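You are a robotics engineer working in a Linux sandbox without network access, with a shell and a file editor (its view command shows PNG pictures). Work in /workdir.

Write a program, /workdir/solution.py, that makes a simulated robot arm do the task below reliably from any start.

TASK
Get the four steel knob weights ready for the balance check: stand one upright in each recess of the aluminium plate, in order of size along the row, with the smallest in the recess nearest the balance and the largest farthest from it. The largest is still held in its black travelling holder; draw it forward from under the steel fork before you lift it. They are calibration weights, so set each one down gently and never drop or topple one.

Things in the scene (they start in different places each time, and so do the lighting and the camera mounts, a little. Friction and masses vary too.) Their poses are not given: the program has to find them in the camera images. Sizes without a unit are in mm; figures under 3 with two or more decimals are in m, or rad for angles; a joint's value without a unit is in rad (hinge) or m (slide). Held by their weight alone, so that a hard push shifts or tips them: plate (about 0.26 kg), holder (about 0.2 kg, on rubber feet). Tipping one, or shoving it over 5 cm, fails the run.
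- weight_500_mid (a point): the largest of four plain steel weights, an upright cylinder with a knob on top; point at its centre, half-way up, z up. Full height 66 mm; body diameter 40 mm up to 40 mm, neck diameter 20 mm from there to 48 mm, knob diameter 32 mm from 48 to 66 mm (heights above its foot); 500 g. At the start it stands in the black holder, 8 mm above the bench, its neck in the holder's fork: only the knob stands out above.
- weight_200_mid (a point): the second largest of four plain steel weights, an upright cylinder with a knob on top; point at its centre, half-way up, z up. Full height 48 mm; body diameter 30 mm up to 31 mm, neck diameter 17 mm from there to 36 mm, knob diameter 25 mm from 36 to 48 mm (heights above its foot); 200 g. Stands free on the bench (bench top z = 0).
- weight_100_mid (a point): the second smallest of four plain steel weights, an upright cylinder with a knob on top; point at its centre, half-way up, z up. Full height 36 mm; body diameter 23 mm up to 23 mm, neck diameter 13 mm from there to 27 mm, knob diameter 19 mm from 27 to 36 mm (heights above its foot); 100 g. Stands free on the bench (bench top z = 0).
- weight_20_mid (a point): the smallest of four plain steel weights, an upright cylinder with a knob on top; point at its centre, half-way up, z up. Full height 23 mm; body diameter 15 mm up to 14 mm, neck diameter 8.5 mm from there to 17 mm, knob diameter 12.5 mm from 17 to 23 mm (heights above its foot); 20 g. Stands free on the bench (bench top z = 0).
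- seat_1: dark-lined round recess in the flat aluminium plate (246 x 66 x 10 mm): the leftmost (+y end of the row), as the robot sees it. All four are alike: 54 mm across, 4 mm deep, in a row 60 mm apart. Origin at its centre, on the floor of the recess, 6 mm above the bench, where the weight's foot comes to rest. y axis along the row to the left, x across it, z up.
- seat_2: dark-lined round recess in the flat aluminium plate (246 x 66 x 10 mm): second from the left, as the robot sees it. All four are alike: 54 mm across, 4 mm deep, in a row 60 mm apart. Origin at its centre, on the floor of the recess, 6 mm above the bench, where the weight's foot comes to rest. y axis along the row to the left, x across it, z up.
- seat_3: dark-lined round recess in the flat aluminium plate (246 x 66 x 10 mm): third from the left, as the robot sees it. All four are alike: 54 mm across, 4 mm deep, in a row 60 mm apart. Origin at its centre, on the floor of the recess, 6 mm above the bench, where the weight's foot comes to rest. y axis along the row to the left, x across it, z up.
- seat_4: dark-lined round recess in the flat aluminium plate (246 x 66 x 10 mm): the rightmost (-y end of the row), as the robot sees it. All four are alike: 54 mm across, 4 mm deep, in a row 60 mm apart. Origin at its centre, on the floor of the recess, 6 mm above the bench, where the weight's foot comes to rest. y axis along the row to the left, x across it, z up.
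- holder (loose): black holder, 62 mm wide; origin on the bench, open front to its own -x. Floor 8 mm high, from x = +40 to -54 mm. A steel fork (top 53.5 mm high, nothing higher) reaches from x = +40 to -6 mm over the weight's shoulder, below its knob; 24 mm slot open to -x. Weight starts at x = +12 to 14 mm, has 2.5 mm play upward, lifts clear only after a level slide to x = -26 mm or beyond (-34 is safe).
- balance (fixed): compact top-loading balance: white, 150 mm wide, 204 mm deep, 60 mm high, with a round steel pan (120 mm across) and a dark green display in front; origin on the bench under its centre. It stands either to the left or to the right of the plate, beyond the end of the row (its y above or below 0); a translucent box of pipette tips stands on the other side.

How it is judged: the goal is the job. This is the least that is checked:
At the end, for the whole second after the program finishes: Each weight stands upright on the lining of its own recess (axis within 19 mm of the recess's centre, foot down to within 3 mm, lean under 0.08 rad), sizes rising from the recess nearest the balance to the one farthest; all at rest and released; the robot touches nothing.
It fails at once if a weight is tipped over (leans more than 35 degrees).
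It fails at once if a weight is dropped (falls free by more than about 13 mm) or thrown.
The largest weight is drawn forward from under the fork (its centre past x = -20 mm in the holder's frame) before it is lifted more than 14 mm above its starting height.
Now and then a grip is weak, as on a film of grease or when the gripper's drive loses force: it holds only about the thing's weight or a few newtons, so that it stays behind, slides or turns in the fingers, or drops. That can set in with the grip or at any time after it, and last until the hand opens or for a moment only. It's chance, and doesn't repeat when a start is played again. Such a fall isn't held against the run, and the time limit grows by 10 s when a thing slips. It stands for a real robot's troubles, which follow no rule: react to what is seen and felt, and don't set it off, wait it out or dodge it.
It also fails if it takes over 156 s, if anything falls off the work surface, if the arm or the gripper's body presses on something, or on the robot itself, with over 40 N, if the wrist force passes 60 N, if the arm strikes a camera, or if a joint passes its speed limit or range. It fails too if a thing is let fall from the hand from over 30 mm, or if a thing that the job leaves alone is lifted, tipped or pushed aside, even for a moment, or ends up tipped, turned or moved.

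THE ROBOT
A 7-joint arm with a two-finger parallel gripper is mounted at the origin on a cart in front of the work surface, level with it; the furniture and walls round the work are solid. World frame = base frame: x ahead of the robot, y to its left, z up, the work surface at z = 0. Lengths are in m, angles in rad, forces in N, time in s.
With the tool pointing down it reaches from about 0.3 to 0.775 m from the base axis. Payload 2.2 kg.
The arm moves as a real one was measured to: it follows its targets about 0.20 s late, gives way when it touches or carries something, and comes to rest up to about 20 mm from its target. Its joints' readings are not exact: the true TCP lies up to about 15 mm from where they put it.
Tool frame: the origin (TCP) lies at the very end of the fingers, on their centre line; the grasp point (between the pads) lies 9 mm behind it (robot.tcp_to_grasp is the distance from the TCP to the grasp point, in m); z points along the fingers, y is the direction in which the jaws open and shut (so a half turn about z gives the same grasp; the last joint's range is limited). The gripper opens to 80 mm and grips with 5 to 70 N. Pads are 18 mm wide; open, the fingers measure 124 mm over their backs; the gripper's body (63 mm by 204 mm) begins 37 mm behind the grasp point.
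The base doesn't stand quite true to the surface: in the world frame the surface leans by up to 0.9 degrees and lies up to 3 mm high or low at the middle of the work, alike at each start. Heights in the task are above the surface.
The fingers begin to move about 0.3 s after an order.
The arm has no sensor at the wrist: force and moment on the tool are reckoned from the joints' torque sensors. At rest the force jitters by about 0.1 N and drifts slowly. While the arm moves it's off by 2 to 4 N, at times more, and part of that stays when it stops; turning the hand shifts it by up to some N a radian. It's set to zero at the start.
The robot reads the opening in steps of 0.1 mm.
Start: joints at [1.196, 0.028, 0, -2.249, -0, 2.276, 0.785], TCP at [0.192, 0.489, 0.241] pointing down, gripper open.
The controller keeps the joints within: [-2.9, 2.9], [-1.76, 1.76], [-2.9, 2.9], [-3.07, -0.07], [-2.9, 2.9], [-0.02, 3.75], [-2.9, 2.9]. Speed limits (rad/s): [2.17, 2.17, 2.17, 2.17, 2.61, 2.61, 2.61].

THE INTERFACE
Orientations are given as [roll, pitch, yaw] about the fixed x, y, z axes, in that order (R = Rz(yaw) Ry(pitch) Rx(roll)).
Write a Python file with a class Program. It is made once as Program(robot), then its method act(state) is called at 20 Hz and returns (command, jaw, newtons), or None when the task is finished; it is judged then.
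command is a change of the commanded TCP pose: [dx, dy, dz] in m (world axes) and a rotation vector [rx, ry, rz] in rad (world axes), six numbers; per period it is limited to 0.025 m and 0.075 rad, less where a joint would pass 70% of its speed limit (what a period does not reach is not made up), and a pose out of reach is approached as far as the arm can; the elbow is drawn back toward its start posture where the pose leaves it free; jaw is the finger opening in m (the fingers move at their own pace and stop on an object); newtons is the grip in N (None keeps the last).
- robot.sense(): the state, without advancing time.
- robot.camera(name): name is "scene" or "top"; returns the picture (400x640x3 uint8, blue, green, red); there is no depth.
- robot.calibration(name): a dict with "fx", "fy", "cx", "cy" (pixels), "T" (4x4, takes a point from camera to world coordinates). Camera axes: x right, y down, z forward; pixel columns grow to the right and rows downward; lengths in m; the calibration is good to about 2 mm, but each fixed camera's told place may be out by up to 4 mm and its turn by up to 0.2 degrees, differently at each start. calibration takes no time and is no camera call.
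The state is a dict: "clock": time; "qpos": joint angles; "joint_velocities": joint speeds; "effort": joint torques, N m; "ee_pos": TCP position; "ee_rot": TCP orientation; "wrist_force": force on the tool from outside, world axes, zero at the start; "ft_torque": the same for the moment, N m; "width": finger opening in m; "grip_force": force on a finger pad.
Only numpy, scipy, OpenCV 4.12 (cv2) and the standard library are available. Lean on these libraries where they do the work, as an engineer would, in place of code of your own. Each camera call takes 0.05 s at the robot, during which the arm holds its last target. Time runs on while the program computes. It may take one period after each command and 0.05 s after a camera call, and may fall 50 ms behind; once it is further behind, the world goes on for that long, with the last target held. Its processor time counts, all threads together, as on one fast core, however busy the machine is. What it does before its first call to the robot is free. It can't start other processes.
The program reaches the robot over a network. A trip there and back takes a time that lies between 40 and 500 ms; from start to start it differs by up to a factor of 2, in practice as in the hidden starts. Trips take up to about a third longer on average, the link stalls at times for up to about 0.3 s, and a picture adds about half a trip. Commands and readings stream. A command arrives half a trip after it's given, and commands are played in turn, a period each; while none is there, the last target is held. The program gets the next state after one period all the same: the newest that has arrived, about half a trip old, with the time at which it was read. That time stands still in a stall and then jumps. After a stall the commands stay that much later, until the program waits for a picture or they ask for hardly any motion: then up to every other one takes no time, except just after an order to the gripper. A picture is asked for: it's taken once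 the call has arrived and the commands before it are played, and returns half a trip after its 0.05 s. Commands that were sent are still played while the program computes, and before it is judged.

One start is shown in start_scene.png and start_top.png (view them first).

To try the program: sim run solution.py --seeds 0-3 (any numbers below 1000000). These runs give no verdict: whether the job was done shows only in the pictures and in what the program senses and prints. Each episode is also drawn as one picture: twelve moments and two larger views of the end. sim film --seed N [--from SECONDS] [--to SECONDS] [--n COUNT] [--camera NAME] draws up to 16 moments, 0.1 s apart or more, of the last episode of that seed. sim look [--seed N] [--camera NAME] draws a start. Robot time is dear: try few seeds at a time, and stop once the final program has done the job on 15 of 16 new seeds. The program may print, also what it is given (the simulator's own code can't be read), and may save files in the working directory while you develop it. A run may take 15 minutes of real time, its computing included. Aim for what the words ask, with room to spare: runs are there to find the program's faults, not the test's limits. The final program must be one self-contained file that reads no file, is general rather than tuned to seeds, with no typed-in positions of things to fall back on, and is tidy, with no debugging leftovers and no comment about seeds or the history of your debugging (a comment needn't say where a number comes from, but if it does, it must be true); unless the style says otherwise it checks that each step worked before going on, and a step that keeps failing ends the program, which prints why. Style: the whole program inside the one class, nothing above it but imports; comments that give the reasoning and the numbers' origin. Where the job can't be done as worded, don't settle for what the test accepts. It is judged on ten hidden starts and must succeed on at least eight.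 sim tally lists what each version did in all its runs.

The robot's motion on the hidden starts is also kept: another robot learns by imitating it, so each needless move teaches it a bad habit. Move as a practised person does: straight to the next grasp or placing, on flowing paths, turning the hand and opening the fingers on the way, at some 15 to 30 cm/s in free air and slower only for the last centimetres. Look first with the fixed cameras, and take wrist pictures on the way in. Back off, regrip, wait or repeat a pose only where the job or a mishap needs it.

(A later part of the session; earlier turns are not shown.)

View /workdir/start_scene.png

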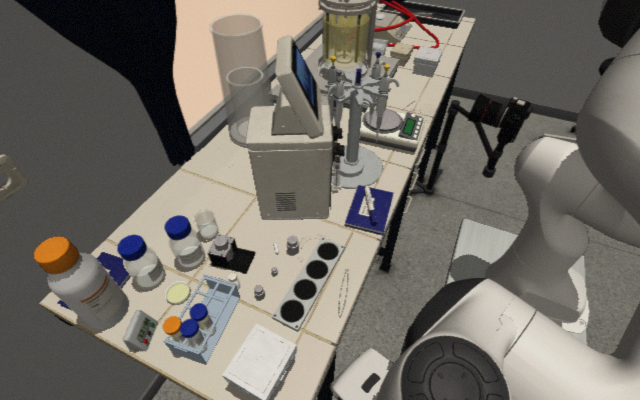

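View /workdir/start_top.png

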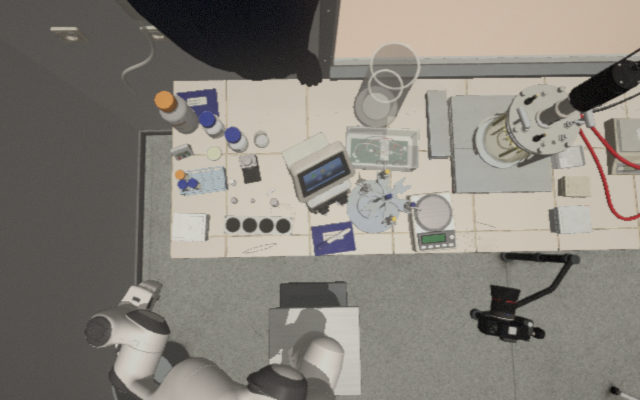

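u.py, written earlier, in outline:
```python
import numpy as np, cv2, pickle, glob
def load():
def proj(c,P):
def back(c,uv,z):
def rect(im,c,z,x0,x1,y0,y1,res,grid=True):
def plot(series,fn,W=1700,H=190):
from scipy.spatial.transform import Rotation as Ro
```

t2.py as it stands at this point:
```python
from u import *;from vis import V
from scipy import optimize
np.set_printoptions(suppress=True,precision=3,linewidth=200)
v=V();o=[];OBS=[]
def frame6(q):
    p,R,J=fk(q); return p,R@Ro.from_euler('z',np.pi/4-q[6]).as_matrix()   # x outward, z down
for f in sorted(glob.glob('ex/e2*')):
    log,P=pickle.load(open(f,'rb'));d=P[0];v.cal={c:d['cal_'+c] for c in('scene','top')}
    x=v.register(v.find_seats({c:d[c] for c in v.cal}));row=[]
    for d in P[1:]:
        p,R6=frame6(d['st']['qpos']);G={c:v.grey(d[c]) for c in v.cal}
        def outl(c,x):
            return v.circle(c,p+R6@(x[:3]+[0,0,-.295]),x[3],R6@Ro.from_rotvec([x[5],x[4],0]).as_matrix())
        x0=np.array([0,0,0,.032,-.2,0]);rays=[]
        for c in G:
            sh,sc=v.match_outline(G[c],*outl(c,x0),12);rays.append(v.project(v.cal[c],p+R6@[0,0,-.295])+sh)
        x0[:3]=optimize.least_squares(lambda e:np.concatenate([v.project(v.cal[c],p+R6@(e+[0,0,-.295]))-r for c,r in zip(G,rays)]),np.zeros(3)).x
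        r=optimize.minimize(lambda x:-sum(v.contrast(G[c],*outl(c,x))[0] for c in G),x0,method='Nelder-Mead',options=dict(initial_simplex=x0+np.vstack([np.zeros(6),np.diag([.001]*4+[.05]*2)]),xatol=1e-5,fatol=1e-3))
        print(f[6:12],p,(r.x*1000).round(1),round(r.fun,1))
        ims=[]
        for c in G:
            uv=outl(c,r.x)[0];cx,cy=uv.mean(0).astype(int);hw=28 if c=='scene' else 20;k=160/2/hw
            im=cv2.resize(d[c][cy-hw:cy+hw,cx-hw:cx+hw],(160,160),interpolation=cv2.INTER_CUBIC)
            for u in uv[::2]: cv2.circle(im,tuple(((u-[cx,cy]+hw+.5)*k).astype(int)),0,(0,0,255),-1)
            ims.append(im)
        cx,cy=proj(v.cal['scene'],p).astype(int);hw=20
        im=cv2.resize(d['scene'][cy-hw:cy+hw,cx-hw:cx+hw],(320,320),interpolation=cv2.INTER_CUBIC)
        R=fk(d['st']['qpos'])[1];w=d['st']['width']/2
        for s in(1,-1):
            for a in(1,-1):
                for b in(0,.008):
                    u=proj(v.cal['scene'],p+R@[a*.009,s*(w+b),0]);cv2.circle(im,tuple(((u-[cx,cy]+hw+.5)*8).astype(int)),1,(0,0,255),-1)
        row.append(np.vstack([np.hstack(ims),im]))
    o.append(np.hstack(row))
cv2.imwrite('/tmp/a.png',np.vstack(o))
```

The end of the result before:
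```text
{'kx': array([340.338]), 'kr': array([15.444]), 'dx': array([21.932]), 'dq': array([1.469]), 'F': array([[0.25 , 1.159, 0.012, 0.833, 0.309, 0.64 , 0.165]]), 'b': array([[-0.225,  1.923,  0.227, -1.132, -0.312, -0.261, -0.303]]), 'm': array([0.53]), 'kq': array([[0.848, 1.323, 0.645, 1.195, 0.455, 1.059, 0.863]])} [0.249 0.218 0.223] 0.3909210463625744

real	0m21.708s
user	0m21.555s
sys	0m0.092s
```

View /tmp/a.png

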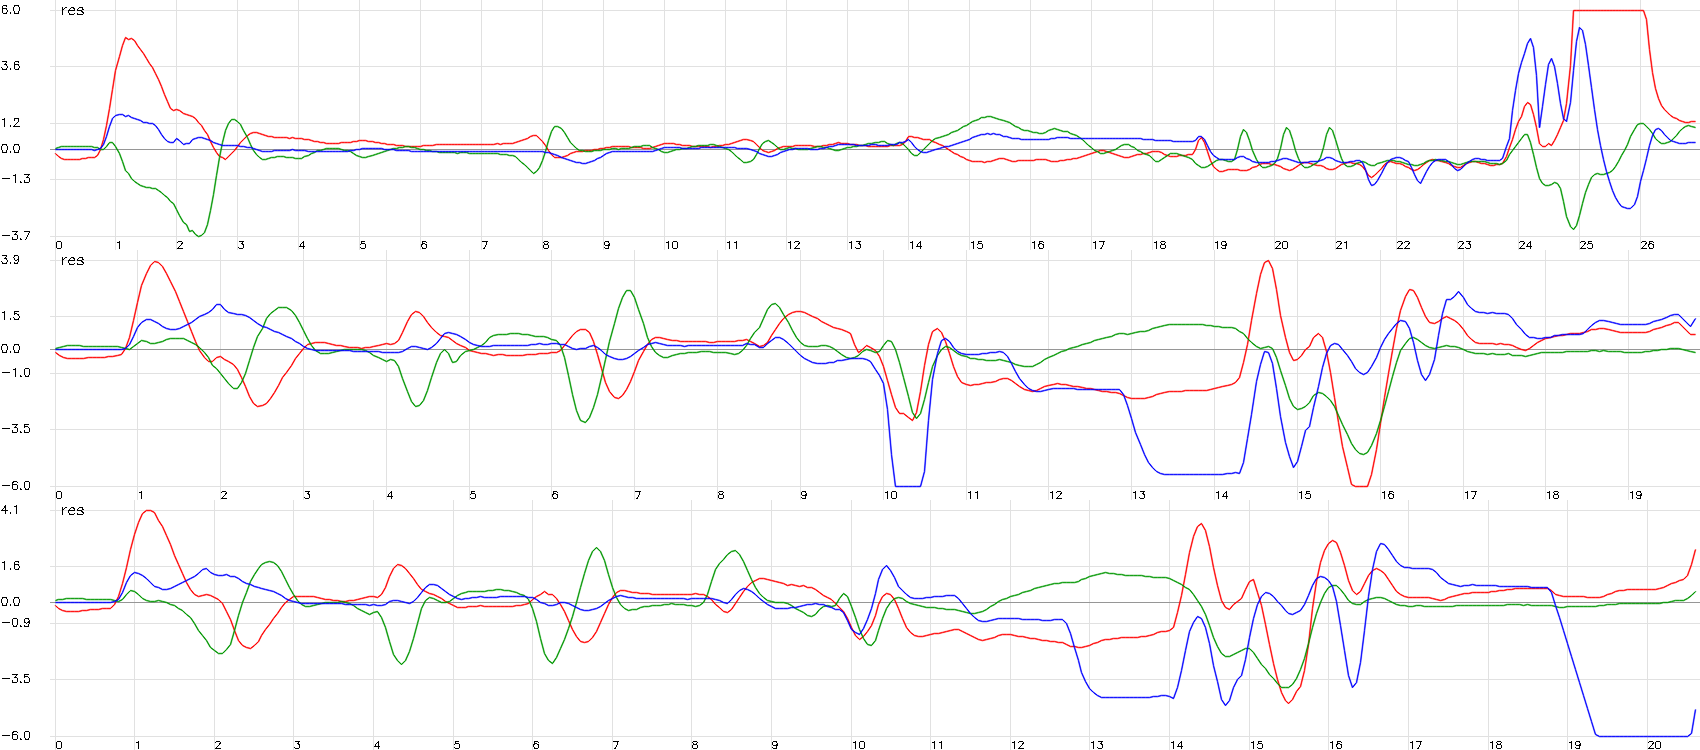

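```bash
cd /workdir; cat > solution.py <<'E'
import itertools
from collections import deque, namedtuple

import cv2
import numpy as np
from scipy import ndimage, optimize
from scipy.spatial.transform import Rotation


class Program:
    """Stands four knob weights in the plate's recesses, the smallest nearest the balance.

    The two fixed cameras find everything from the start pose. One more look on the way to the
    first weight shows where the hand really is, which the joint readings tell only to 15 mm.
    Each weight is then carried low and straight to its recess and set down by feel.

    All positions are in the bench frame (z = height above the bench), in m, rad, N and s.
    A hand pose is [x, y, z, yaw], fingers down; at yaw 90 degrees the jaws open along x.
    """

    class Failure(Exception):
        """A step that cannot be completed; its text is printed and the program ends."""

    # Sizes are the task's. `tip` is the fingertips' height above the foot in the grip: at least
    # 15 mm, so that the gripper's body (46 mm above the tips) passes over the holder's fork and
    # the tips stay above the low things lying about. That means the knob of the smallest weight
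    # and the body of the next two; the largest offers only its knob, from 5 mm above the fork.
    Weight = namedtuple("Weight", "radius shoulder neck knob top tip newtons")
    WEIGHTS = {20: Weight(.0075, .014, .017, .00625, .023, .0165, 15),
               100: Weight(.0115, .023, .027, .0095, .036, .015, 25),
               200: Weight(.015, .031, .036, .0125, .048, .021, 35),
               500: Weight(.020, .040, .048, .016, .066, .0505, 60)}
    SEAT_Z, PLATE_Z, FLOOR_Z, FORK_Z = .006, .010, .008, .0535
    CAMERAS = ("scene", "top")
    PERIOD = .05
    TRIES = 4

    # The arm's Denavit-Hartenberg rows (a, d, alpha); they reproduce the reported TCP.
    LINKS = ((0, .333, 0), (0, 0, -np.pi / 2), (0, .316, np.pi / 2), (.0825, 0, np.pi / 2),
             (-.0825, .384, -np.pi / 2), (0, 0, np.pi / 2), (.088, 0, np.pi / 2))
    TO_FLANGE, TO_TCP = .107, .2192
    START = (.192, .489, .241, 1.196)
    # The arm acts like springs in its joints and at its flange, with dry friction and a steady
    # torque error in each joint. Fitted to logged moves.
    JOINT_SPRING = np.array([34, 40, 32, 30, 16, 26, 8.6])
    FLANGE_SPRING = np.array([340, 340, 340, 15, 15, 15])
    FRICTION = np.array([.25, 1.16, .01, .83, .31, .64, .17])
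    TORQUE_ERROR = np.array([-.22, 1.92, .23, -1.13, -.31, -.26, -.30])
    # The bench's lean and height, alike at each start, triangulated from its grout lines.
    BENCH_LEAN = Rotation.from_rotvec([-.010, .0075, 0]).as_matrix()
    BENCH_SHIFT = np.array([0, 0, -.0003])

    def __init__(self, robot):
        self.robot = robot
        self.state = robot.sense()
        self.joint_error = np.zeros(7)
        self.target = np.array(self.START)
        self.sent = (self.target[:3].copy(), self.fingers_down(self.target[3]))
        self.recent = deque([self.target], maxlen=14)   # 0.7 s: the link's delay and the arm's lag
        self.sliding = np.zeros(7)      # share of each joint's friction being made up for
        self.lead = np.zeros(6)         # command minus target
        self.trim = np.zeros(3)
        self.trimming = True
        self.load = 0.
        self.jaw, self.newtons = .08, 15
        self.cal = {}
        self.feet = {}                  # where each weight stands: [x, y, z of its foot]
        self.steps = self.job()

    def act(self, state):
        self.state = state
        try:
            next(self.steps)
        except StopIteration:
            return None
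        except self.Failure as failure:
            print(f"Stopped: {failure}")
            return None
        return self.servo(), self.jaw, self.newtons

    # ------------------------------------------------------------------ the job

    def job(self):
        self.survey()
        yield from self.find_hand()
        # Smallest first: the bench is then clear for the largest, which can be carried low.
        for size, seat in zip(self.WEIGHTS, self.seats):
            for _ in range(self.TRIES):
                trouble = yield from self.transfer(size, seat)
                if not trouble:
                    break
                print(f"{size} g: {trouble}; looking again")
                yield from self.look_again(size)
                if self.is_seated(size, seat):
                    break
            else:
                raise self.Failure(f"the {size} g weight is not in its recess after {self.TRIES} tries")
            print(f"{size} g seated at {self.state['clock']:.1f} s")
        yield from self.rise()
        yield from self.wait_until(lambda: self.tcp()[2] > self.target[2] - .01, 1.5)

    def transfer(self, size, seat):
        """Move one weight to its recess. Returns None, or what went wrong."""
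        trouble = yield from self.pick(size)
        if not trouble and self.under_fork(size):
            trouble = yield from self.draw_out(size)
        if not trouble:
            trouble = yield from self.place(size, seat)
        return trouble

    def pick(self, size):
        weight, foot = self.WEIGHTS[size], self.feet[size]
        grip = foot + [0, 0, weight.tip]
        # Tall things stand behind the holder and to its right; the gripper's body fits between
        # them when it lies diagonally.
        yaw = np.radians(42) if self.under_fork(size) else self.choose_yaw(size, grip)
        self.jaw, self.newtons = self.opening(size), weight.newtons
        height = max(self.height_over(grip, .05), foot[2] + weight.top + .014)
        yield from self.follow(self.arc(np.r_[grip, yaw], height))
        if not (yield from self.wait_until(lambda: self.is_near(grip, .002, .006), 2.5)):
            if not self.is_near(grip, .004, .006):
                return "the hand did not get down round it"
        self.trimming = False
        self.jaw = 0.
        yield from self.wait_until(lambda: self.state["grip_force"] > .5 * weight.newtons
                                   or self.has_lost(size), 2)
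        if self.has_lost(size) or self.state["width"] > 2 * weight.radius + .003:
            return "the fingers did not close on it"
        self.tip_height = self.tcp()[2] - foot[2]
        return None

    def draw_out(self, size):
        """Slide the largest weight along the holder's floor, to 6 mm past the safe point."""
        start, width, force = self.tcp(), self.state["width"], self.state["wrist_force"]
        travel = self.turn(self.holder[2]) @ [-.040 - self.in_holder(self.feet[size])[0], 0]
        # The slight push down keeps the weight on the floor, where it holds the holder still.
        # The turn keeps the gripper's far end off the tall things as it comes forward.
        leg = np.r_[travel, -.001, np.radians(60) - self.target[3]]
        yield from self.follow(self.blend([(0, 1.1, leg)]), lambda: self.has_lost(size))

        def drawn():
            return self.in_holder(self.feet[size] + self.tcp() - start)[0] < -.034
        yield from self.wait_until(lambda: drawn() or self.has_lost(size), 1.5)
        self.feet[size] = self.feet[size] + np.r_[(self.tcp() - start)[:2], 0]
        if self.state["width"] < width - .001:
            return "it slipped while being drawn forward"
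        # Sliding takes 2 to 3 N, and turning the hand shifts the reading by as much again.
        if self.under_fork(size) or np.linalg.norm((self.state["wrist_force"] - force)[:2]) > 10:
            return "it caught in the holder"
        return None

    def place(self, size, seat):
        weight, width = self.WEIGHTS[size], self.state["width"]
        down = np.r_[seat, self.SEAT_Z + self.tip_height]
        # Low, but so high that a weight that stays behind is out of the fingers before they move
        # on, and that one that has slid down a little still clears the plate.
        lift = max(.020, weight.top - weight.tip + .005)
        foot_height = max(self.feet[size][2] + lift, self.height_over(down, weight.radius + .022, size), .028)
        goal = np.r_[down - [0, 0, .004], self.choose_yaw(size, down)]
        path = self.arc(goal, foot_height + self.tip_height, creep=.009)

        def carry():
            self.load = min(self.load + size * .00981 / 6, size * .00981)
            self.feet[size] = self.tcp() - [0, 0, self.tip_height]
            return self.has_lost(size)
        held = yield from self.follow(path, carry)
        landed = held and (yield from self.touch_down())
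        if self.has_lost(size):
            return "it slipped out of the fingers"
        if not landed:
            raise self.Failure(f"the {size} g weight meets no floor in its recess")
        miss = self.tcp() - down
        slid = self.state["width"] < width - .001
        yield from self.release(size)
        self.feet[size] = np.r_[seat + miss[:2], self.SEAT_Z]
        # The rim is 4 mm above the floor, so a high landing may be a landing on the rim.
        if slid or miss[2] > .003 or np.linalg.norm(miss[:2]) > .025 - weight.radius:
            return "it did not land as expected"
        return None

    def touch_down(self):
        """True once the hand has come to rest above its target: the weight holds it up."""
        for _ in range(4):
            yield from self.settle()
            if self.tcp()[2] > self.target[2] + .002:
                return True
            yield from self.follow(self.blend([(0, .3, [0, 0, -.003, 0])]))
        return False

    def release(self, size):
        """Hand the load over to the recess while the fingers are getting ready to open."""
        width = self.state["width"]
        self.jaw = self.opening(size)
        ease = max(self.tcp()[2] - self.target[2] - .004, 0)
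        load = self.load
        for share in np.linspace(1, 0, 5)[1:]:
            self.load = load * share
            self.target = self.target + [0, 0, ease / 4, 0]
            yield
        if not (yield from self.wait_until(lambda: self.state["width"] > min(width + .003, self.jaw - .001), 2)):
            raise self.Failure("the fingers do not open")
        self.trimming = True

    def look_again(self, size):
        """After a mishap: let go, back off to where the arm hides nothing, and find the weight."""
        if self.has_lost(size):
            self.load = 0.
        else:
            yield from self.release(size)
        yield from self.rise()
        self.trimming, self.jaw = True, self.opening(size)
        yield from self.follow(self.arc(np.array(self.START), self.START[2]))
        pictures = {name: self.robot.camera(name) for name in self.CAMERAS}
        if size == 500:
            self.holder = self.fit_holder(pictures, self.holder)
        self.feet[size] = self.find_dropped(pictures["scene"], size)

    def rise(self):
        """Straight up until the fingertips are above the tallest weight."""
        top = max(foot[2] + self.WEIGHTS[size].top for size, foot in self.feet.items())
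        distance = max(top + .02 - self.target[2], 0)
        yield from self.follow(self.blend([(0, .35 + distance / .14, [0, 0, distance, 0])]))

    def opening(self, size):
        weight = self.WEIGHTS[size]
        return 2 * (weight.knob if size == 500 else weight.radius) + .020

    def has_lost(self, size):
        return self.state["width"] < 2 * self.WEIGHTS[size].knob - .003

    def in_holder(self, point):
        return (point[:2] - self.holder[:2]) @ self.turn(self.holder[2])

    def under_fork(self, size):
        x, y = self.in_holder(self.feet[size])
        return size == 500 and x > -.033 and abs(y) < .03

    def is_seated(self, size, seat):
        """Wholly inside the recess (27 mm radius), and well within the 19 mm allowed."""
        return np.linalg.norm(self.feet[size][:2] - seat) < min(.025 - self.WEIGHTS[size].radius, .012)

    def is_near(self, point, sideways, vertically):
        miss = self.tcp() - point
        return np.linalg.norm(miss[:2]) < sideways and abs(miss[2]) < vertically

    # ------------------------------------------------------------------ paths

    def choose_yaw(self, size, tip):
        """The yaw that keeps the gripper clear with the least turning.

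        Only the bench between the robot, the plate and the holder is known to be free of tall
        things, so the gripper's body should also stay over that.
        """
        body, fingers = np.array([.0315, .102]), np.array([.011, self.opening(size) / 2 + .022])

        def cost(yaw):
            axes = self.turn(yaw)
            gap = .015
            for other, foot in self.feet.items():
                weight = self.WEIGHTS[other]
                above_tips = foot[2] + weight.top - tip[2]
                local = np.abs((foot[:2] - tip[:2]) @ axes)
                for half, bottom, radius in ((body, .046, weight.knob), (fingers, 0, weight.radius)):
                    if other != size and above_tips > bottom - .006:
                        outside = local - half
                        gap = min(gap, np.linalg.norm(np.maximum(outside, 0)) + min(outside.max(), 0) - radius)
            corners = tip[:2] + (body * [[1, 1], [1, -1], [-1, 1], [-1, -1]]) @ axes.T
            stray = max(-cv2.pointPolygonTest(self.free_area, corner.tolist(), True) for corner in corners)
            return -3 * gap + max(stray - .025, 0) + .004 * abs(yaw - self.target[3])
        return min(np.radians(np.arange(30, 151, 3)), key=cost)

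    def height_over(self, goal, reach, carried=None):
        """A height 12 mm above whatever stands within `reach` of the straight way to `goal`."""
        line = np.linspace(self.target[:2], goal[:2], 40)
        tops = [foot[2] + self.WEIGHTS[size].top for size, foot in self.feet.items() if size != carried
                and np.linalg.norm(line - foot[:2], axis=1).min() < reach + self.WEIGHTS[size].radius]
        return max(tops, default=self.PLATE_Z) + .012

    def arc(self, goal, height, creep=0.):
        """Up to `height`, across and down in one flowing move; the last `creep` slowly."""
        across = (goal - self.target) * [1, 1, 0, 1]
        height = max(height, goal[2])
        rise, fall = height - self.target[2], height - goal[2] - creep
        # These times give peaks of 0.2 to 0.3 m/s and 1.2 rad/s.
        cross_time = max(.35 + np.linalg.norm(across[:2]) / .18, 1.6 * abs(across[3]))
        rise_time, fall_time = .35 + abs(rise) / .14, .4 + fall / .11
        if rise > 0:
            # The way across starts once the hand is nearly at its height, or above all weights.
            cross_start = .65 * min(rise_time, .35 + max(.1 - self.target[2], 0) / .14)
        else:
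            cross_start, rise_time = 0, cross_time
        fall_start = cross_start + cross_time - .3
        legs = [(0, rise_time, [0, 0, rise, 0]), (cross_start, cross_time, across)]
        if fall > 0:
            legs.append((fall_start, fall_time, [0, 0, -fall, 0]))
        if creep:
            legs.append((fall_start + fall_time - .35, .75, [0, 0, -creep, 0]))
        return self.blend(legs)

    def blend(self, legs):
        """Targets, a period apart, from overlapping minimum-jerk legs (start, duration, change)."""
        end = max(start + duration for start, duration, _ in legs)
        times = np.arange(self.PERIOD, end + self.PERIOD, self.PERIOD)[:, None]
        path = self.target
        for start, duration, change in legs:
            u = np.clip((times - start) / duration, 0, 1)
            path = path + u ** 3 * (10 - 15 * u + 6 * u * u) * np.asarray(change)
        return path

    def follow(self, path, stop=lambda: False):
        """Play a path; if `stop` says so, brake and return False."""
        step = np.zeros(4)
        for target in path:
            if stop():
                for share in (.7, .4, .15):
                    self.target = self.target + share * step
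                    yield
                return False
            step, self.target = target - self.target, target
            yield
        return True

    def wait_until(self, condition, seconds):
        deadline = self.state["clock"] + seconds
        while not condition():
            if self.state["clock"] > deadline:
                return False
            yield
        return True

    def settle(self):
        """Wait until the hand's height has held within 0.3 mm for 0.25 s of the robot's clock."""
        since, height = self.state["clock"], self.tcp()[2]
        while self.state["clock"] - since < .25:
            yield
            if abs(self.tcp()[2] - height) > .0003:
                since, height = self.state["clock"], self.tcp()[2]

    # ------------------------------------------------------------------ the arm

    @staticmethod
    def turn(angle):
        return np.array([[np.cos(angle), -np.sin(angle)], [np.sin(angle), np.cos(angle)]])

    @staticmethod
    def fingers_down(yaw):
        return Rotation.from_euler("xyz", [np.pi, 0, yaw])

    def kinematics(self, joints, length=TO_TCP):
        """Position, axes and Jacobian, in the world frame, of a point on the hand's axis."""
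        frame, origins, axes = np.eye(4), [], []
        for (a, d, alpha), angle in zip(self.LINKS, joints):
            ca, sa, c, s = np.cos(alpha), np.sin(alpha), np.cos(angle), np.sin(angle)
            frame = frame @ [[c, -s, 0, a], [s * ca, c * ca, -sa, -d * sa],
                             [s * sa, c * sa, ca, d * ca], [0, 0, 0, 1]]
            origins.append(frame[:3, 3])
            axes.append(frame[:3, 2])
        point = frame[:3, 3] + length * frame[:3, 2]
        jacobian = np.vstack([np.cross(axes, point - np.array(origins)).T, np.transpose(axes)])
        return point, frame[:3, :3] @ Rotation.from_euler("z", -np.pi / 4).as_matrix(), jacobian

    def hand(self, joints):
        """The TCP and the tool's axes in the bench frame."""
        point, axes, _ = self.kinematics(joints)
        return (point - self.BENCH_SHIFT) @ self.BENCH_LEAN, self.BENCH_LEAN.T @ axes

    def tcp(self):
        return self.hand(self.state["qpos"] + self.joint_error)[0]

    def servo(self):
        """The command that brings the true hand to the target.

        With 0.4 s or more of delay feedback must be slow, so the command leads the target by as
        much as friction, torque error and load will hold the arm back (up to 15 mm), and
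        feedback only trims what remains.
        """
        joints = self.state["qpos"]
        jacobian, at_flange = self.kinematics(joints)[2], self.kinematics(joints, self.TO_FLANGE)[2]
        step = self.target - self.recent[-1]
        self.recent.append(self.target)
        # Friction is taken to reverse over 6 mrad of a joint's travel.
        travel = np.linalg.pinv(jacobian) @ [*step[:3], 0, 0, step[3]]
        self.sliding = np.clip(self.sliding + travel / .003, -1, 1)
        stiffness = np.diag(self.JOINT_SPRING) + at_flange.T * self.FLANGE_SPRING @ at_flange
        torque = self.FRICTION * self.sliding - self.TORQUE_ERROR + jacobian[2] * self.load
        # An axis is off only by what lies outside the range of its recent targets, so the delay
        # need not be known. With a weight in hand the height is left to contact.
        tcp, recent = self.tcp(), np.array(self.recent)[:, :3]
        error = np.clip(tcp, recent.min(axis=0), recent.max(axis=0)) - tcp
        gain = np.array([.07, .07, .05]) if self.trimming else np.array([.07, .07, 0]) * (self.load > 0)
        self.trim = np.clip(self.trim + gain * np.clip(error, -.004, .004), -.006, .006)
        lead = jacobian @ (np.linalg.solve(stiffness, torque) - self.joint_error)
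        self.lead += .5 * (lead - self.lead)

        position = self.BENCH_LEAN @ self.target[:3] + self.BENCH_SHIFT + self.lead[:3] + self.trim
        rotation = (Rotation.from_rotvec(self.lead[3:]) * Rotation.from_matrix(self.BENCH_LEAN)
                    * self.fingers_down(self.target[3]))
        command = np.r_[position - self.sent[0], (rotation * self.sent[1].inv()).as_rotvec()]
        self.sent = (position, rotation)
        return command

    # ------------------------------------------------------------------ cameras

    def project(self, name, points):
        cal = self.cal[name]
        local = (np.asarray(points, float) - cal["T"][:3, 3]) @ cal["T"][:3, :3]
        return local[..., :2] / local[..., 2:] * [cal["fx"], cal["fy"]] + [cal["cx"], cal["cy"]]

    def on_plane(self, name, pixels, z):
        """The [x, y] at height z that each pixel sees."""
        cal = self.cal[name]
        slopes = (np.asarray(pixels, float) - [cal["cx"], cal["cy"]]) / [cal["fx"], cal["fy"]]
        rays, eye = slopes @ cal["T"][:3, :2].T + cal["T"][:3, 2], cal["T"][:3, 3]
        return eye[:2] + rays[..., :2] * (z - eye[2]) / rays[..., 2:]

    def plan_view(self, name, image, low, high, z, step):
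        """The picture resampled on the plane at height z; rows run along x, columns along y."""
        x, y = np.mgrid[low[0]:high[0]:step, low[1]:high[1]:step]
        pixels = self.project(name, np.dstack([x, y, np.full_like(x, z)])).astype(np.float32)
        return cv2.remap(image, pixels, None, cv2.INTER_LINEAR, borderMode=cv2.BORDER_REPLICATE)

    @staticmethod
    def grey(image):
        return cv2.cvtColor(image, cv2.COLOR_BGR2GRAY).astype(np.float32)

    def outline(self, name, points, tangents, outwards):
        """Pixels of points on a thing's edge, and the edge's outward normals in the picture."""
        pixels = self.project(name, points)
        along = self.project(name, points + 1e-3 * tangents) - pixels
        normals = along[:, ::-1] * [1, -1] / np.linalg.norm(along, axis=1, keepdims=True)
        outward = self.project(name, points + 1e-3 * outwards) - pixels
        return pixels, normals * np.sign(np.sum(normals * outward, axis=1, keepdims=True))

    def circle(self, name, centre, radius, axes):
        angles = np.linspace(0, 2 * np.pi, 48, endpoint=False)[:, None]
        outwards = np.cos(angles) * axes[:, 0] + np.sin(angles) * axes[:, 1]
        return self.outline(name, centre + radius * outwards, np.cross(axes[:, 2], outwards), outwards)

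    def straight_edges(self, name, edges, origin, axes, count):
        """The outline of edges given as (from, to, outward) in a thing's own frame."""
        first, last, outwards = np.array(edges, float).transpose(1, 0, 2) @ axes.T
        points = origin + np.linspace(first, last, count, axis=1).reshape(-1, 3)
        return self.outline(name, points, np.repeat(last - first, count, 0), np.repeat(outwards, count, 0))

    @staticmethod
    def contrast(grey, pixels, normals):
        """How much darker it is inside an outline than outside.

        The root keeps one bright stretch from outvoting the rest of the outline.
        """
        outside, inside = (cv2.remap(grey, (pixels + gap * normals).reshape(-1, len(normals), 2).astype(np.float32),
                                     None, cv2.INTER_CUBIC, borderMode=cv2.BORDER_REPLICATE) for gap in (.8, -.8))
        step = outside - inside
        return np.mean(np.sign(step) * (np.sqrt(np.abs(step) + 4) - 2), axis=1)

    def match_outline(self, grey, outline, reach):
        """The shift, to a tenth of a pixel, that lays an outline round a dark thing; its score."""
        pixels, normals = outline
        shift = np.zeros(2)
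        for span, step in ((reach, .5), (.6, .1)):
            steps = np.arange(-span, span + step / 2, step)
            shifts = shift + np.dstack(np.meshgrid(steps, steps)).reshape(-1, 2)
            scores = self.contrast(grey, pixels + shifts[:, None], normals)
            shift = shifts[scores.argmax()]
        return shift, scores.max()

    # ------------------------------------------------------------------ finding things

    def survey(self):
        to_world = np.eye(4)
        to_world[:3, :3], to_world[:3, 3] = self.BENCH_LEAN, self.BENCH_SHIFT
        for name in self.CAMERAS:
            cal = self.robot.calibration(name)
            self.cal[name] = {**cal, "T": np.linalg.solve(to_world, cal["T"])}
        pictures = {name: self.robot.camera(name) for name in self.CAMERAS}
        self.first_picture = pictures["scene"]
        self.find_seats(pictures)
        if not self.balance_is_left(pictures["top"]):
            self.seats = self.seats[::-1]
        self.find_holder(pictures)
        self.find_weights(pictures["scene"])
        corners = self.holder[:2] + np.array([[.04, .031], [.04, -.031]]) @ self.turn(self.holder[2]).T
        ends = self.seats[[0, 3]] + .55 * (self.seats[[0, 3]] - self.seats[[1, 2]])
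        self.free_area = cv2.convexHull(np.vstack(
            [[0, 0], ends, corners, *(foot[:2] for foot in self.feet.values())]).astype(np.float32))

    def find_seats(self, pictures):
        """Four dark discs in a row; they also bring the two cameras into agreement."""
        z = .009    # the dark lining shows almost up to the rim
        grey = {name: self.grey(picture) for name, picture in pictures.items()}
        low, step = np.array([.28, -.5]), .003
        view = self.plan_view("top", grey["top"], low, [.8, .55], z, step)
        disc = (np.hypot(*np.mgrid[-12:13, -12:13]) * step > .027).astype(np.float32)
        match = cv2.matchTemplate(view, disc, cv2.TM_CCOEFF_NORMED)
        spots = low + step * (12 + np.argwhere((match == ndimage.maximum_filter(match, 9)) & (match > .5)))
        rows = [np.linspace(left, right, 4) for left, right in itertools.permutations(spots, 2)
                if left[1] > right[1] and abs(np.linalg.norm(left - right) - .18) < .01]
        misses = [np.linalg.norm(row[:, None] - spots, axis=2).min(axis=1).max() for row in rows]
        if min(misses, default=1) > .007:
            raise self.Failure("the plate's four recesses are not to be seen")
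        centres = np.c_[rows[np.argmin(misses)], np.full(4, z)]
        seen = {name: [self.project(name, centre)
                       + self.match_outline(grey[name], self.circle(name, centre, .027, np.eye(3)), 7)[0]
                       for centre in centres] for name in self.CAMERAS}
        told = {name: self.cal[name]["T"] for name in self.CAMERAS}
        spread = np.tile([.002] * 3 + [.0015] * 3, 2)     # half the stated calibration errors

        def misfit(x):
            for name, change in zip(self.CAMERAS, x[:12].reshape(2, 6)):
                pose = told[name].copy()
                pose[:3, 3] += change[:3]
                pose[:3, :3] = Rotation.from_rotvec(change[3:]).as_matrix() @ pose[:3, :3]
                self.cal[name]["T"] = pose
            self.seats = x[12:14] + np.outer([.09, .03, -.03, -.09], self.turn(x[14])[:, 1])
            errors = [self.project(name, np.c_[self.seats, centres[:, 2]]) - seen[name] for name in self.CAMERAS]
            return np.r_[x[:12] / spread, np.ravel(errors) / .15]
        misfit(optimize.least_squares(misfit, np.r_[np.zeros(12), centres[:, :2].mean(axis=0), 0], x_scale=.002).x)

    def balance_is_left(self, picture):
        """By its green display, beyond one end of the row; the box of tips shows no green."""
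        middle, step = self.seats.mean(axis=0), .003
        low = middle - [.13, .75]
        view = self.plan_view("top", cv2.blur(picture, (3, 3)), low, middle + [.1, .45], .04, step).astype(float)
        green = view[..., 1] > 1.15 * view[..., [0, 2]].max(axis=2) + 4
        sideways = low[1] + step * np.nonzero(green)[1] - middle[1]
        left, right = np.sum(sideways > .123), np.sum(sideways < -.123)
        if max(left, right) < 40 + 2 * min(left, right):
            raise self.Failure("the balance's display is not to be seen")
        return left > right

    def holder_outline(self, name, pose):
        """The holder's edges that this camera sees against the bench."""
        side = np.sign(self.in_holder_axes(self.cal[name]["T"][:2, 3], pose)[1]) * .031
        edges = [((-.054, -.027, .001), (-.054, .027, .001), (-1, 0, 0)),
                 ((-.05, side, .001), (.036, side, .001), (0, side, 0)),
                 ((-.05, -side, self.FLOOR_Z), (-.014, -side, self.FLOOR_Z), (0, -side, 0))]
        return self.straight_edges(name, edges, [*pose[:2], 0], Rotation.from_euler("z", pose[2]).as_matrix(), 14)

    def in_holder_axes(self, point, pose):
        return (point[:2] - pose[:2]) @ self.turn(pose[2])

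    def find_holder(self, pictures):
        """Its floor is the darkest 50 mm patch behind the plate; its edges give the pose."""
        grey, step = self.grey(pictures["scene"]), .002
        low = self.seats.mean(axis=0) + [.06, -.2]
        view = ndimage.uniform_filter(self.plan_view("scene", grey, low, low + [.28, .4], .004, step), 25)
        darkest = low + step * np.array(np.unravel_index(view.argmin(), view.shape))
        guesses = []
        for yaw in np.arange(-.7, .71, .1):
            pose = np.r_[darkest + self.turn(yaw) @ [.02, 0], yaw]
            shift, score = self.match_outline(grey, self.holder_outline("scene", pose), 11)
            guesses.append((score, *self.on_plane("scene", self.project("scene", [*pose[:2], 0]) + shift, 0), yaw))
        self.holder = self.fit_holder(pictures, np.array(max(guesses)[1:]))
        self.feet[500] = np.r_[self.holder[:2] + self.turn(self.holder[2]) @ [.013, 0], self.FLOOR_Z]

    def fit_holder(self, pictures, guess):
        grey = {name: self.grey(picture) for name, picture in pictures.items()}
        fit = optimize.minimize(
            lambda pose: -sum(self.contrast(grey[name], *self.holder_outline(name, pose))[0] for name in grey),
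            guess, method="Nelder-Mead",
            options={"initial_simplex": guess + np.vstack([np.zeros(3), np.diag([.002, .002, .04])]),
                     "xatol": 1e-4, "fatol": 1e-2})
        if -fit.fun < 6:
            raise self.Failure("the holder is not to be seen")
        return fit.x

    def features(self, picture):
        """Brightness, and blueness beyond the bench's own hue.

        Shadows keep the bench's hue, so blueness tells steel from shadow; brightness tells it
        from the bench where the light is so strong that hues wash out.
        """
        picture = picture.astype(np.float32)
        blueness = picture[..., 0] - self.bench_hue * picture[..., 1:].mean(axis=2)
        return np.dstack([picture.mean(axis=2), 5 * blueness]).astype(np.float32)

    def weight_layers(self, ground, size, foot, light):
        """Each pixel's share of: background, own shadow, top, shoulder, side, shading of the side.

        `ground` holds the pixels' places on the foot's plane, where the scene camera sees every
        level circle as a circle and every cylinder as a swept one. `light` is the shadow's
        length per unit of height.
        """
        weight, eye = self.WEIGHTS[size], self.cal["scene"]["T"][:3, 3]
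        away, drop = foot[:2] - eye[:2], eye[2] - foot[2]
        ground = ground - foot[:2]

        def swept(first, last, radius):
            line = last - first
            share = np.clip((ground - first) @ line / (line @ line + 1e-12), 0, 1)
            distance = np.linalg.norm(ground - first - share[:, None] * line, axis=1)
            return .5 + .5 * np.tanh((radius - distance) / .0017)     # the picture's blur

        def cylinder(bottom, top, radius):
            near, far = drop / (drop - bottom), drop / (drop - top)
            return swept((near - 1) * away, (far - 1) * away, radius * (near + far) / 2)
        knob, top = cylinder(weight.neck, weight.top, weight.knob), cylinder(weight.top, weight.top, weight.knob)
        whole = np.maximum(cylinder(0, weight.shoulder, weight.radius), knob)
        shoulder = np.maximum(cylinder(weight.shoulder, weight.shoulder, weight.radius) - knob, 0)
        side = np.maximum(whole - top - shoulder, 0)
        across = ground @ [-away[1], away[0]] / np.linalg.norm(away) / weight.radius
        shadow = np.maximum(swept(0 * light, weight.shoulder * light, weight.radius),
                            swept(weight.neck * light, weight.top * light, weight.knob))
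        return np.c_[1 - whole, (1 - whole) * shadow, top, shoulder, side, side * across]

    def weight_mask(self, size, foot, margin):
        """The pixels that a weight covers, and `margin` pixels round it."""
        weight = self.WEIGHTS[size]
        angles = np.linspace(0, 2 * np.pi, 16)[:, None]
        ring = weight.radius * np.hstack([np.cos(angles), np.sin(angles), 0 * angles])
        return self.hull_mask(foot + np.vstack([ring, ring + [0, 0, weight.top]]), margin)

    def hull_mask(self, points, margin):
        hull = cv2.convexHull(np.rint(self.project("scene", points)).astype(np.int32))
        mask = cv2.fillConvexPoly(np.zeros(self.first_picture.shape[:2], np.uint8), hull, 1)
        return cv2.polylines(mask, [hull], True, 1, 2 * margin + 1) > 0

    def holder_mask(self, xs, zs, margin):
        box = np.array(list(itertools.product(xs, (-.031, .031), zs)))
        return self.hull_mask(np.c_[self.holder[:2] + box[:, :2] @ self.turn(self.holder[2]).T, box[:, 2]], margin)

    def find_weights(self, picture):
        """The three free weights, on the bench between the plate and the holder."""
        middle = self.seats.mean(axis=0)
        low, high = middle + [.035, -.16], np.array([self.holder[0] - .04, middle[1] + .16])
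        bench = np.median(self.plan_view("scene", picture, low, high, 0, .004).reshape(-1, 3), axis=0)
        self.bench_hue = bench[0] / bench[1:].mean()
        features = self.features(picture)
        holder = self.holder_mask((-.054, .04), (0, self.FLOOR_Z), 1) | self.holder_mask((-.006, .04), (0, .07), 1)
        features[holder] = bench.mean(), 0
        features[..., 0] = np.minimum(features[..., 0], bench.mean() + 5)   # white things are not steel
        self.steel = None
        for size in (200, 100, 20):
            fits = [self.fit_weight(features, ~holder, size, spot)
                    for spot in self.weight_spots(features, size, low, high)]
            score, foot, colours = max(fits, key=lambda fit: fit[0])
            if score < .6:
                raise self.Failure(f"the {size} g weight is not to be seen")
            self.feet[size] = foot
            if self.steel is None:
                self.steel = colours

    def weight_spots(self, features, size, low, high):
        """The three likeliest places of a weight, by its silhouette in both features."""
        step, half = .0015, 36
        view = self.plan_view("scene", features, low - half * step, high + half * step, 0, step)
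        middle = np.r_[(low + high) / 2, 0]
        ground = middle[:2] + step * np.mgrid[-half:half + 1, -half:half + 1].reshape(2, -1).T
        layers = self.weight_layers(ground, size, middle, np.zeros(2)).reshape(2 * half + 1, 2 * half + 1, -1)
        mask = (ndimage.distance_transform_edt(layers[..., 0] > .5) < 6).astype(np.float32)
        match = 0
        for channel, shades in enumerate(([1, 0, .75, .7, .4, 0], [0, 0, 1, 1, .7, 0])):
            likeness = cv2.matchTemplate(view[..., channel], (layers @ shades).astype(np.float32),
                                         cv2.TM_CCOEFF_NORMED, mask=mask)
            match = match + np.clip(np.nan_to_num(likeness, posinf=0), 0, 1) ** 2
        peaks = np.argwhere(match == ndimage.maximum_filter(match, 15))
        spots = low + step * peaks[np.argsort(-match[tuple(peaks.T)])]
        return [spot for spot in spots[:8]
                if all(np.linalg.norm(spot - foot[:2]) > .035 for foot in self.feet.values())][:3]

    def fit_weight(self, features, usable, size, spot):
        """Fit place, shadow and colours; returns the share of variance explained, foot, colours.

        The colours are drawn toward those of the first weight found, which keeps the few pixels
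        of a small one from being taken for shadow.
        """
        rows, columns = np.nonzero(self.weight_mask(size, np.r_[spot, 0], 3) & usable)
        ground, seen = self.on_plane("scene", np.c_[columns, rows], 0), features[rows, columns].astype(float)
        usual, pull = (np.zeros((6, 2)), .001) if self.steel is None else (self.steel, 6)

        def colours(x):
            layers = self.weight_layers(ground, size, np.r_[x[:2], 0], x[2:])
            return layers, np.linalg.solve(layers.T @ layers + pull * np.eye(6), layers.T @ seen + pull * usual)

        def misfit(x):
            layers, shades = colours(x)
            return np.r_[(layers @ shades - seen).ravel(), np.sqrt(pull) * (shades - usual).ravel(), 10 * x[2:]]
        guesses = [np.r_[spot, .6 * self.turn(angle)[0]] for angle in np.arange(8) * np.pi / 4]
        fit = optimize.least_squares(misfit, min(guesses, key=lambda x: np.sum(misfit(x) ** 2)),
                                     x_scale=[.001, .001, .1, .1], ftol=1e-3, max_nfev=15)
        return 1 - 2 * fit.cost / np.sum((seen - seen.mean(axis=0)) ** 2), np.r_[fit.x[:2], 0], colours(fit.x)[1]

    def find_hand(self):
        raise NotImplementedError
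E
cat > t6.py <<'E'
from u import *
import time,sys,importlib
from solution import Program
np.set_printoptions(suppress=True,precision=3,linewidth=200)
class Fake:
    def __init__(s,d): s.d=d
    def sense(s): return s.d['st']
    def camera(s,n): return s.d[n]
    def calibration(s,n): return s.d['cal_'+n]
class P(Program):
    def fit_weight(s,*a):
        r=super().fit_weight(*a);s.sc.setdefault(a[2],[]).append(r[0]);return r
if __name__=='__main__':
  D=load();o=[];dy=[]
  for i,d in enumerate(D):
    v=P(Fake(d));v.sc={};t=time.time();v.survey();t=time.time()-t
    hs=[]
    for c in v.CAMERAS:
        try: hs.append(v.fit_holder({c:d[c]},v.holder))
        except Exception: hs.append(v.holder*np.nan)
    dy.append(hs[0]-hs[1])
    print(i,round(t,2),'L' if v.seats[0,1]>v.seats[3,1] else 'R',v.holder,(dy[-1]*1000).round(1),[np.array(x).round(2) for x in v.sc.values()])
    cx,cy=proj(d['cal_scene'],[.56,.21,0.02]).astype(int);cx-=3
    im=cv2.resize(d['scene'][cy-48:cy+48,cx-48:cx+48],None,fx=5,fy=5,interpolation=cv2.INTER_CUBIC)
    def dots(uv):
        for u in uv: cv2.circle(im,tuple(((u-[cx,cy]+48.5)*5).astype(int)),1,(0,0,255),-1)
    dots(v.holder_outline('scene',v.holder)[0])
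    for s,f in v.feet.items():
        W=v.WEIGHTS[s];dots(v.circle('scene',f,W.radius,np.eye(3))[0][::3]);dots(v.circle('scene',f+[0,0,W.top],W.knob,np.eye(3))[0][::3])
    o.append(im)
  print(np.nanmean(dy,0)*1000,np.nanstd(dy,0)*1000)
  for k,n in((0,'a'),(12,'b')): cv2.imwrite('/tmp/%s.png'%n,np.vstack([np.hstack(o[k+i:k+i+4]) for i in range(0,12,4)]))
E
OMP_NUM_THREADS=1 python3 t6.py
```

View /tmp/b.png

```text
0 0.35 L [ 0.632  0.204 -0.058] [ -0.2  -0.  -48.4] [array([0.95, 0.77, 0.63]), array([ 0.91,  0.51, -0.46]), array([ 0.91, -0.1 ,  0.21])]
1 0.32 L [0.649 0.221 0.133] [ -0.1   0.5 -11.3] [array([0.93, 0.7 , 0.53]), array([ 0.92,  0.52, -0.03]), array([ 0.9 ,  0.58, -7.98])]
2 0.31 L [ 0.643  0.216 -0.263] [ -0.3  -0.5 -27.2] [array([0.91, 0.71, 0.53]), array([0.9 , 0.57, 0.  ]), array([0.86, 0.33, 0.64])]
3 0.31 L [ 0.625  0.201 -0.206] [  0.4  -0.4 -28.2] [array([0.96, 0.7 , 0.59]), array([ 0.87,  0.53, -0.31]), array([ 0.92, -2.41,  0.44])]
4 0.28 L [ 0.64   0.2   -0.194] [ -0.    1.2 -20.2] [array([0.95, 0.71, 0.57]), array([ 0.87,  0.46, -0.46]), array([ 0.92, -0.02,  0.44])]
5 0.3 L [ 0.625  0.2   -0.278] [  0.1   0.6 -43.8] [array([0.91, 0.71, 0.49]), array([ 0.93,  0.43, -0.55]), array([0.93, 0.46, 0.45])]
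6 0.31 L [ 0.658  0.21  -0.108] [  0.2  -0.8 -33.5] [array([0.92, 0.74, 0.45]), array([ 0.92,  0.49, -0.77]), array([ 0.91, -0.26,  0.28])]
7 0.29 R [0.631 0.221 0.195] [ -0.4  -0.  -10.9] [array([0.95, 0.74, 0.58]), array([ 0.95,  0.55, -0.55]), array([ 0.93, -0.32,  0.26])]
8 0.31 L [ 0.654  0.2   -0.079] [  0.7  -0.5 -29. ] [array([0.9 , 0.59, 0.46]), array([0.91, 0.39, 0.09]), array([0.84, 0.38, 0.32])]
9 0.3 R [0.647 0.223 0.247] [  0.2   0.4 -16.7] [array([0.93, 0.7 , 0.59]), array([ 0.91,  0.52, -0.8 ]), array([ 0.89, -0.38,  0.31])]
10 0.3 L [0.64  0.192 0.196] [-0.1  0.  -2.3] [array([0.85, 0.68, 0.57]), array([ 0.93,  0.5 , -0.11]), array([ 0.92,  0.21, -1.45])]
11 0.3 R [ 0.623  0.185 -0.097] [ -2.7  -0.3 -35.7] [array([0.91, 0.41, 0.47]), array([0.67, 0.58, 0.31]), array([0.9 , 0.55, 0.19])]
12 0.3 R [0.635 0.184 0.268] [ 0.2 -0.9 26.8] [array([0.72, 0.69, 0.78]), array([0.85, 0.5 , 0.46]), array([0.8 , 0.13, 0.27])]
13 0.31 R [ 0.644  0.217 -0.172] [  0.7  -0.6 -27.6] [array([0.89, 0.53, 0.45]), array([0.63, 0.6 , 0.34]), array([0.85, 0.54, 0.45])]
14 0.28 L [0.616 0.19  0.159] [ 0.4 -0.3  0.5] [array([0.81, 0.45, 0.48]), array([0.72, 0.46, 0.47]), array([ 0.88, -3.89,  0.47])]
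15 0.31 L [0.64  0.198 0.025] [ -1.3  -1.6 -27.2] [array([0.9 , 0.75, 0.53]), array([0.94, 0.54, 0.16]), array([0.92, 0.14, 0.15])]
16 0.3 L [ 0.63   0.219 -0.099] [  2.7  -1.  -29.2] [array([0.87, 0.77, 0.61]), array([0.94, 0.48, 0.6 ]), array([0.8 , 0.14, 0.26])]
17 0.28 R [0.64  0.217 0.061] [  0.8   0.2 -14.6] [array([0.79, 0.71, 0.54]), array([0.92, 0.44, 0.34]), array([0.85, 0.56, 0.22])]
18 0.33 R [ 0.64   0.222 -0.293] [  0.6  -1.9 -30.3] [array([0.93, 0.6 , 0.69]), array([0.92, 0.5 , 0.05]), array([0.9 , 0.42, 0.29])]
19 0.33 R [ 0.642  0.193 -0.083] [  0.7  -0.  -36.6] [array([0.88, 0.72, 0.57]), array([0.93, 0.5 , 0.66]), array([ 0.9 ,  0.21, -5.85])]
20 0.29 R [ 0.639  0.205 -0.124] [ -0.4  -0.2 -19.7] [array([0.92, 0.51, 0.61]), array([0.81, 0.46, 0.39]), array([ 0.92,  0.19, -6.72])]
21 0.3 R [ 0.643  0.202 -0.088] [ -0.8   0.4 -23.9] [array([0.79, 0.67, 0.43]), array([0.91, 0.59, 0.01]), array([0.87, 0.04, 0.16])]
22 0.31 R [0.657 0.214 0.018] [  2.   -0.4 -25.9] [array([0.81, 0.65, 0.48]), array([ 0.9 ,  0.44, -2.44]), array([ 0.9 , -2.69,  0.18])]
23 0.3 R [ 0.648  0.207 -0.304] [  0.4  -0.4 -25.9] [array([0.76, 0.61, 0.65]), array([0.89, 0.48, 0.2 ]), array([0.88, 0.34, 0.3 ])]
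[  0.154  -0.271 -22.542] [ 1.005  0.659 15.318]
```

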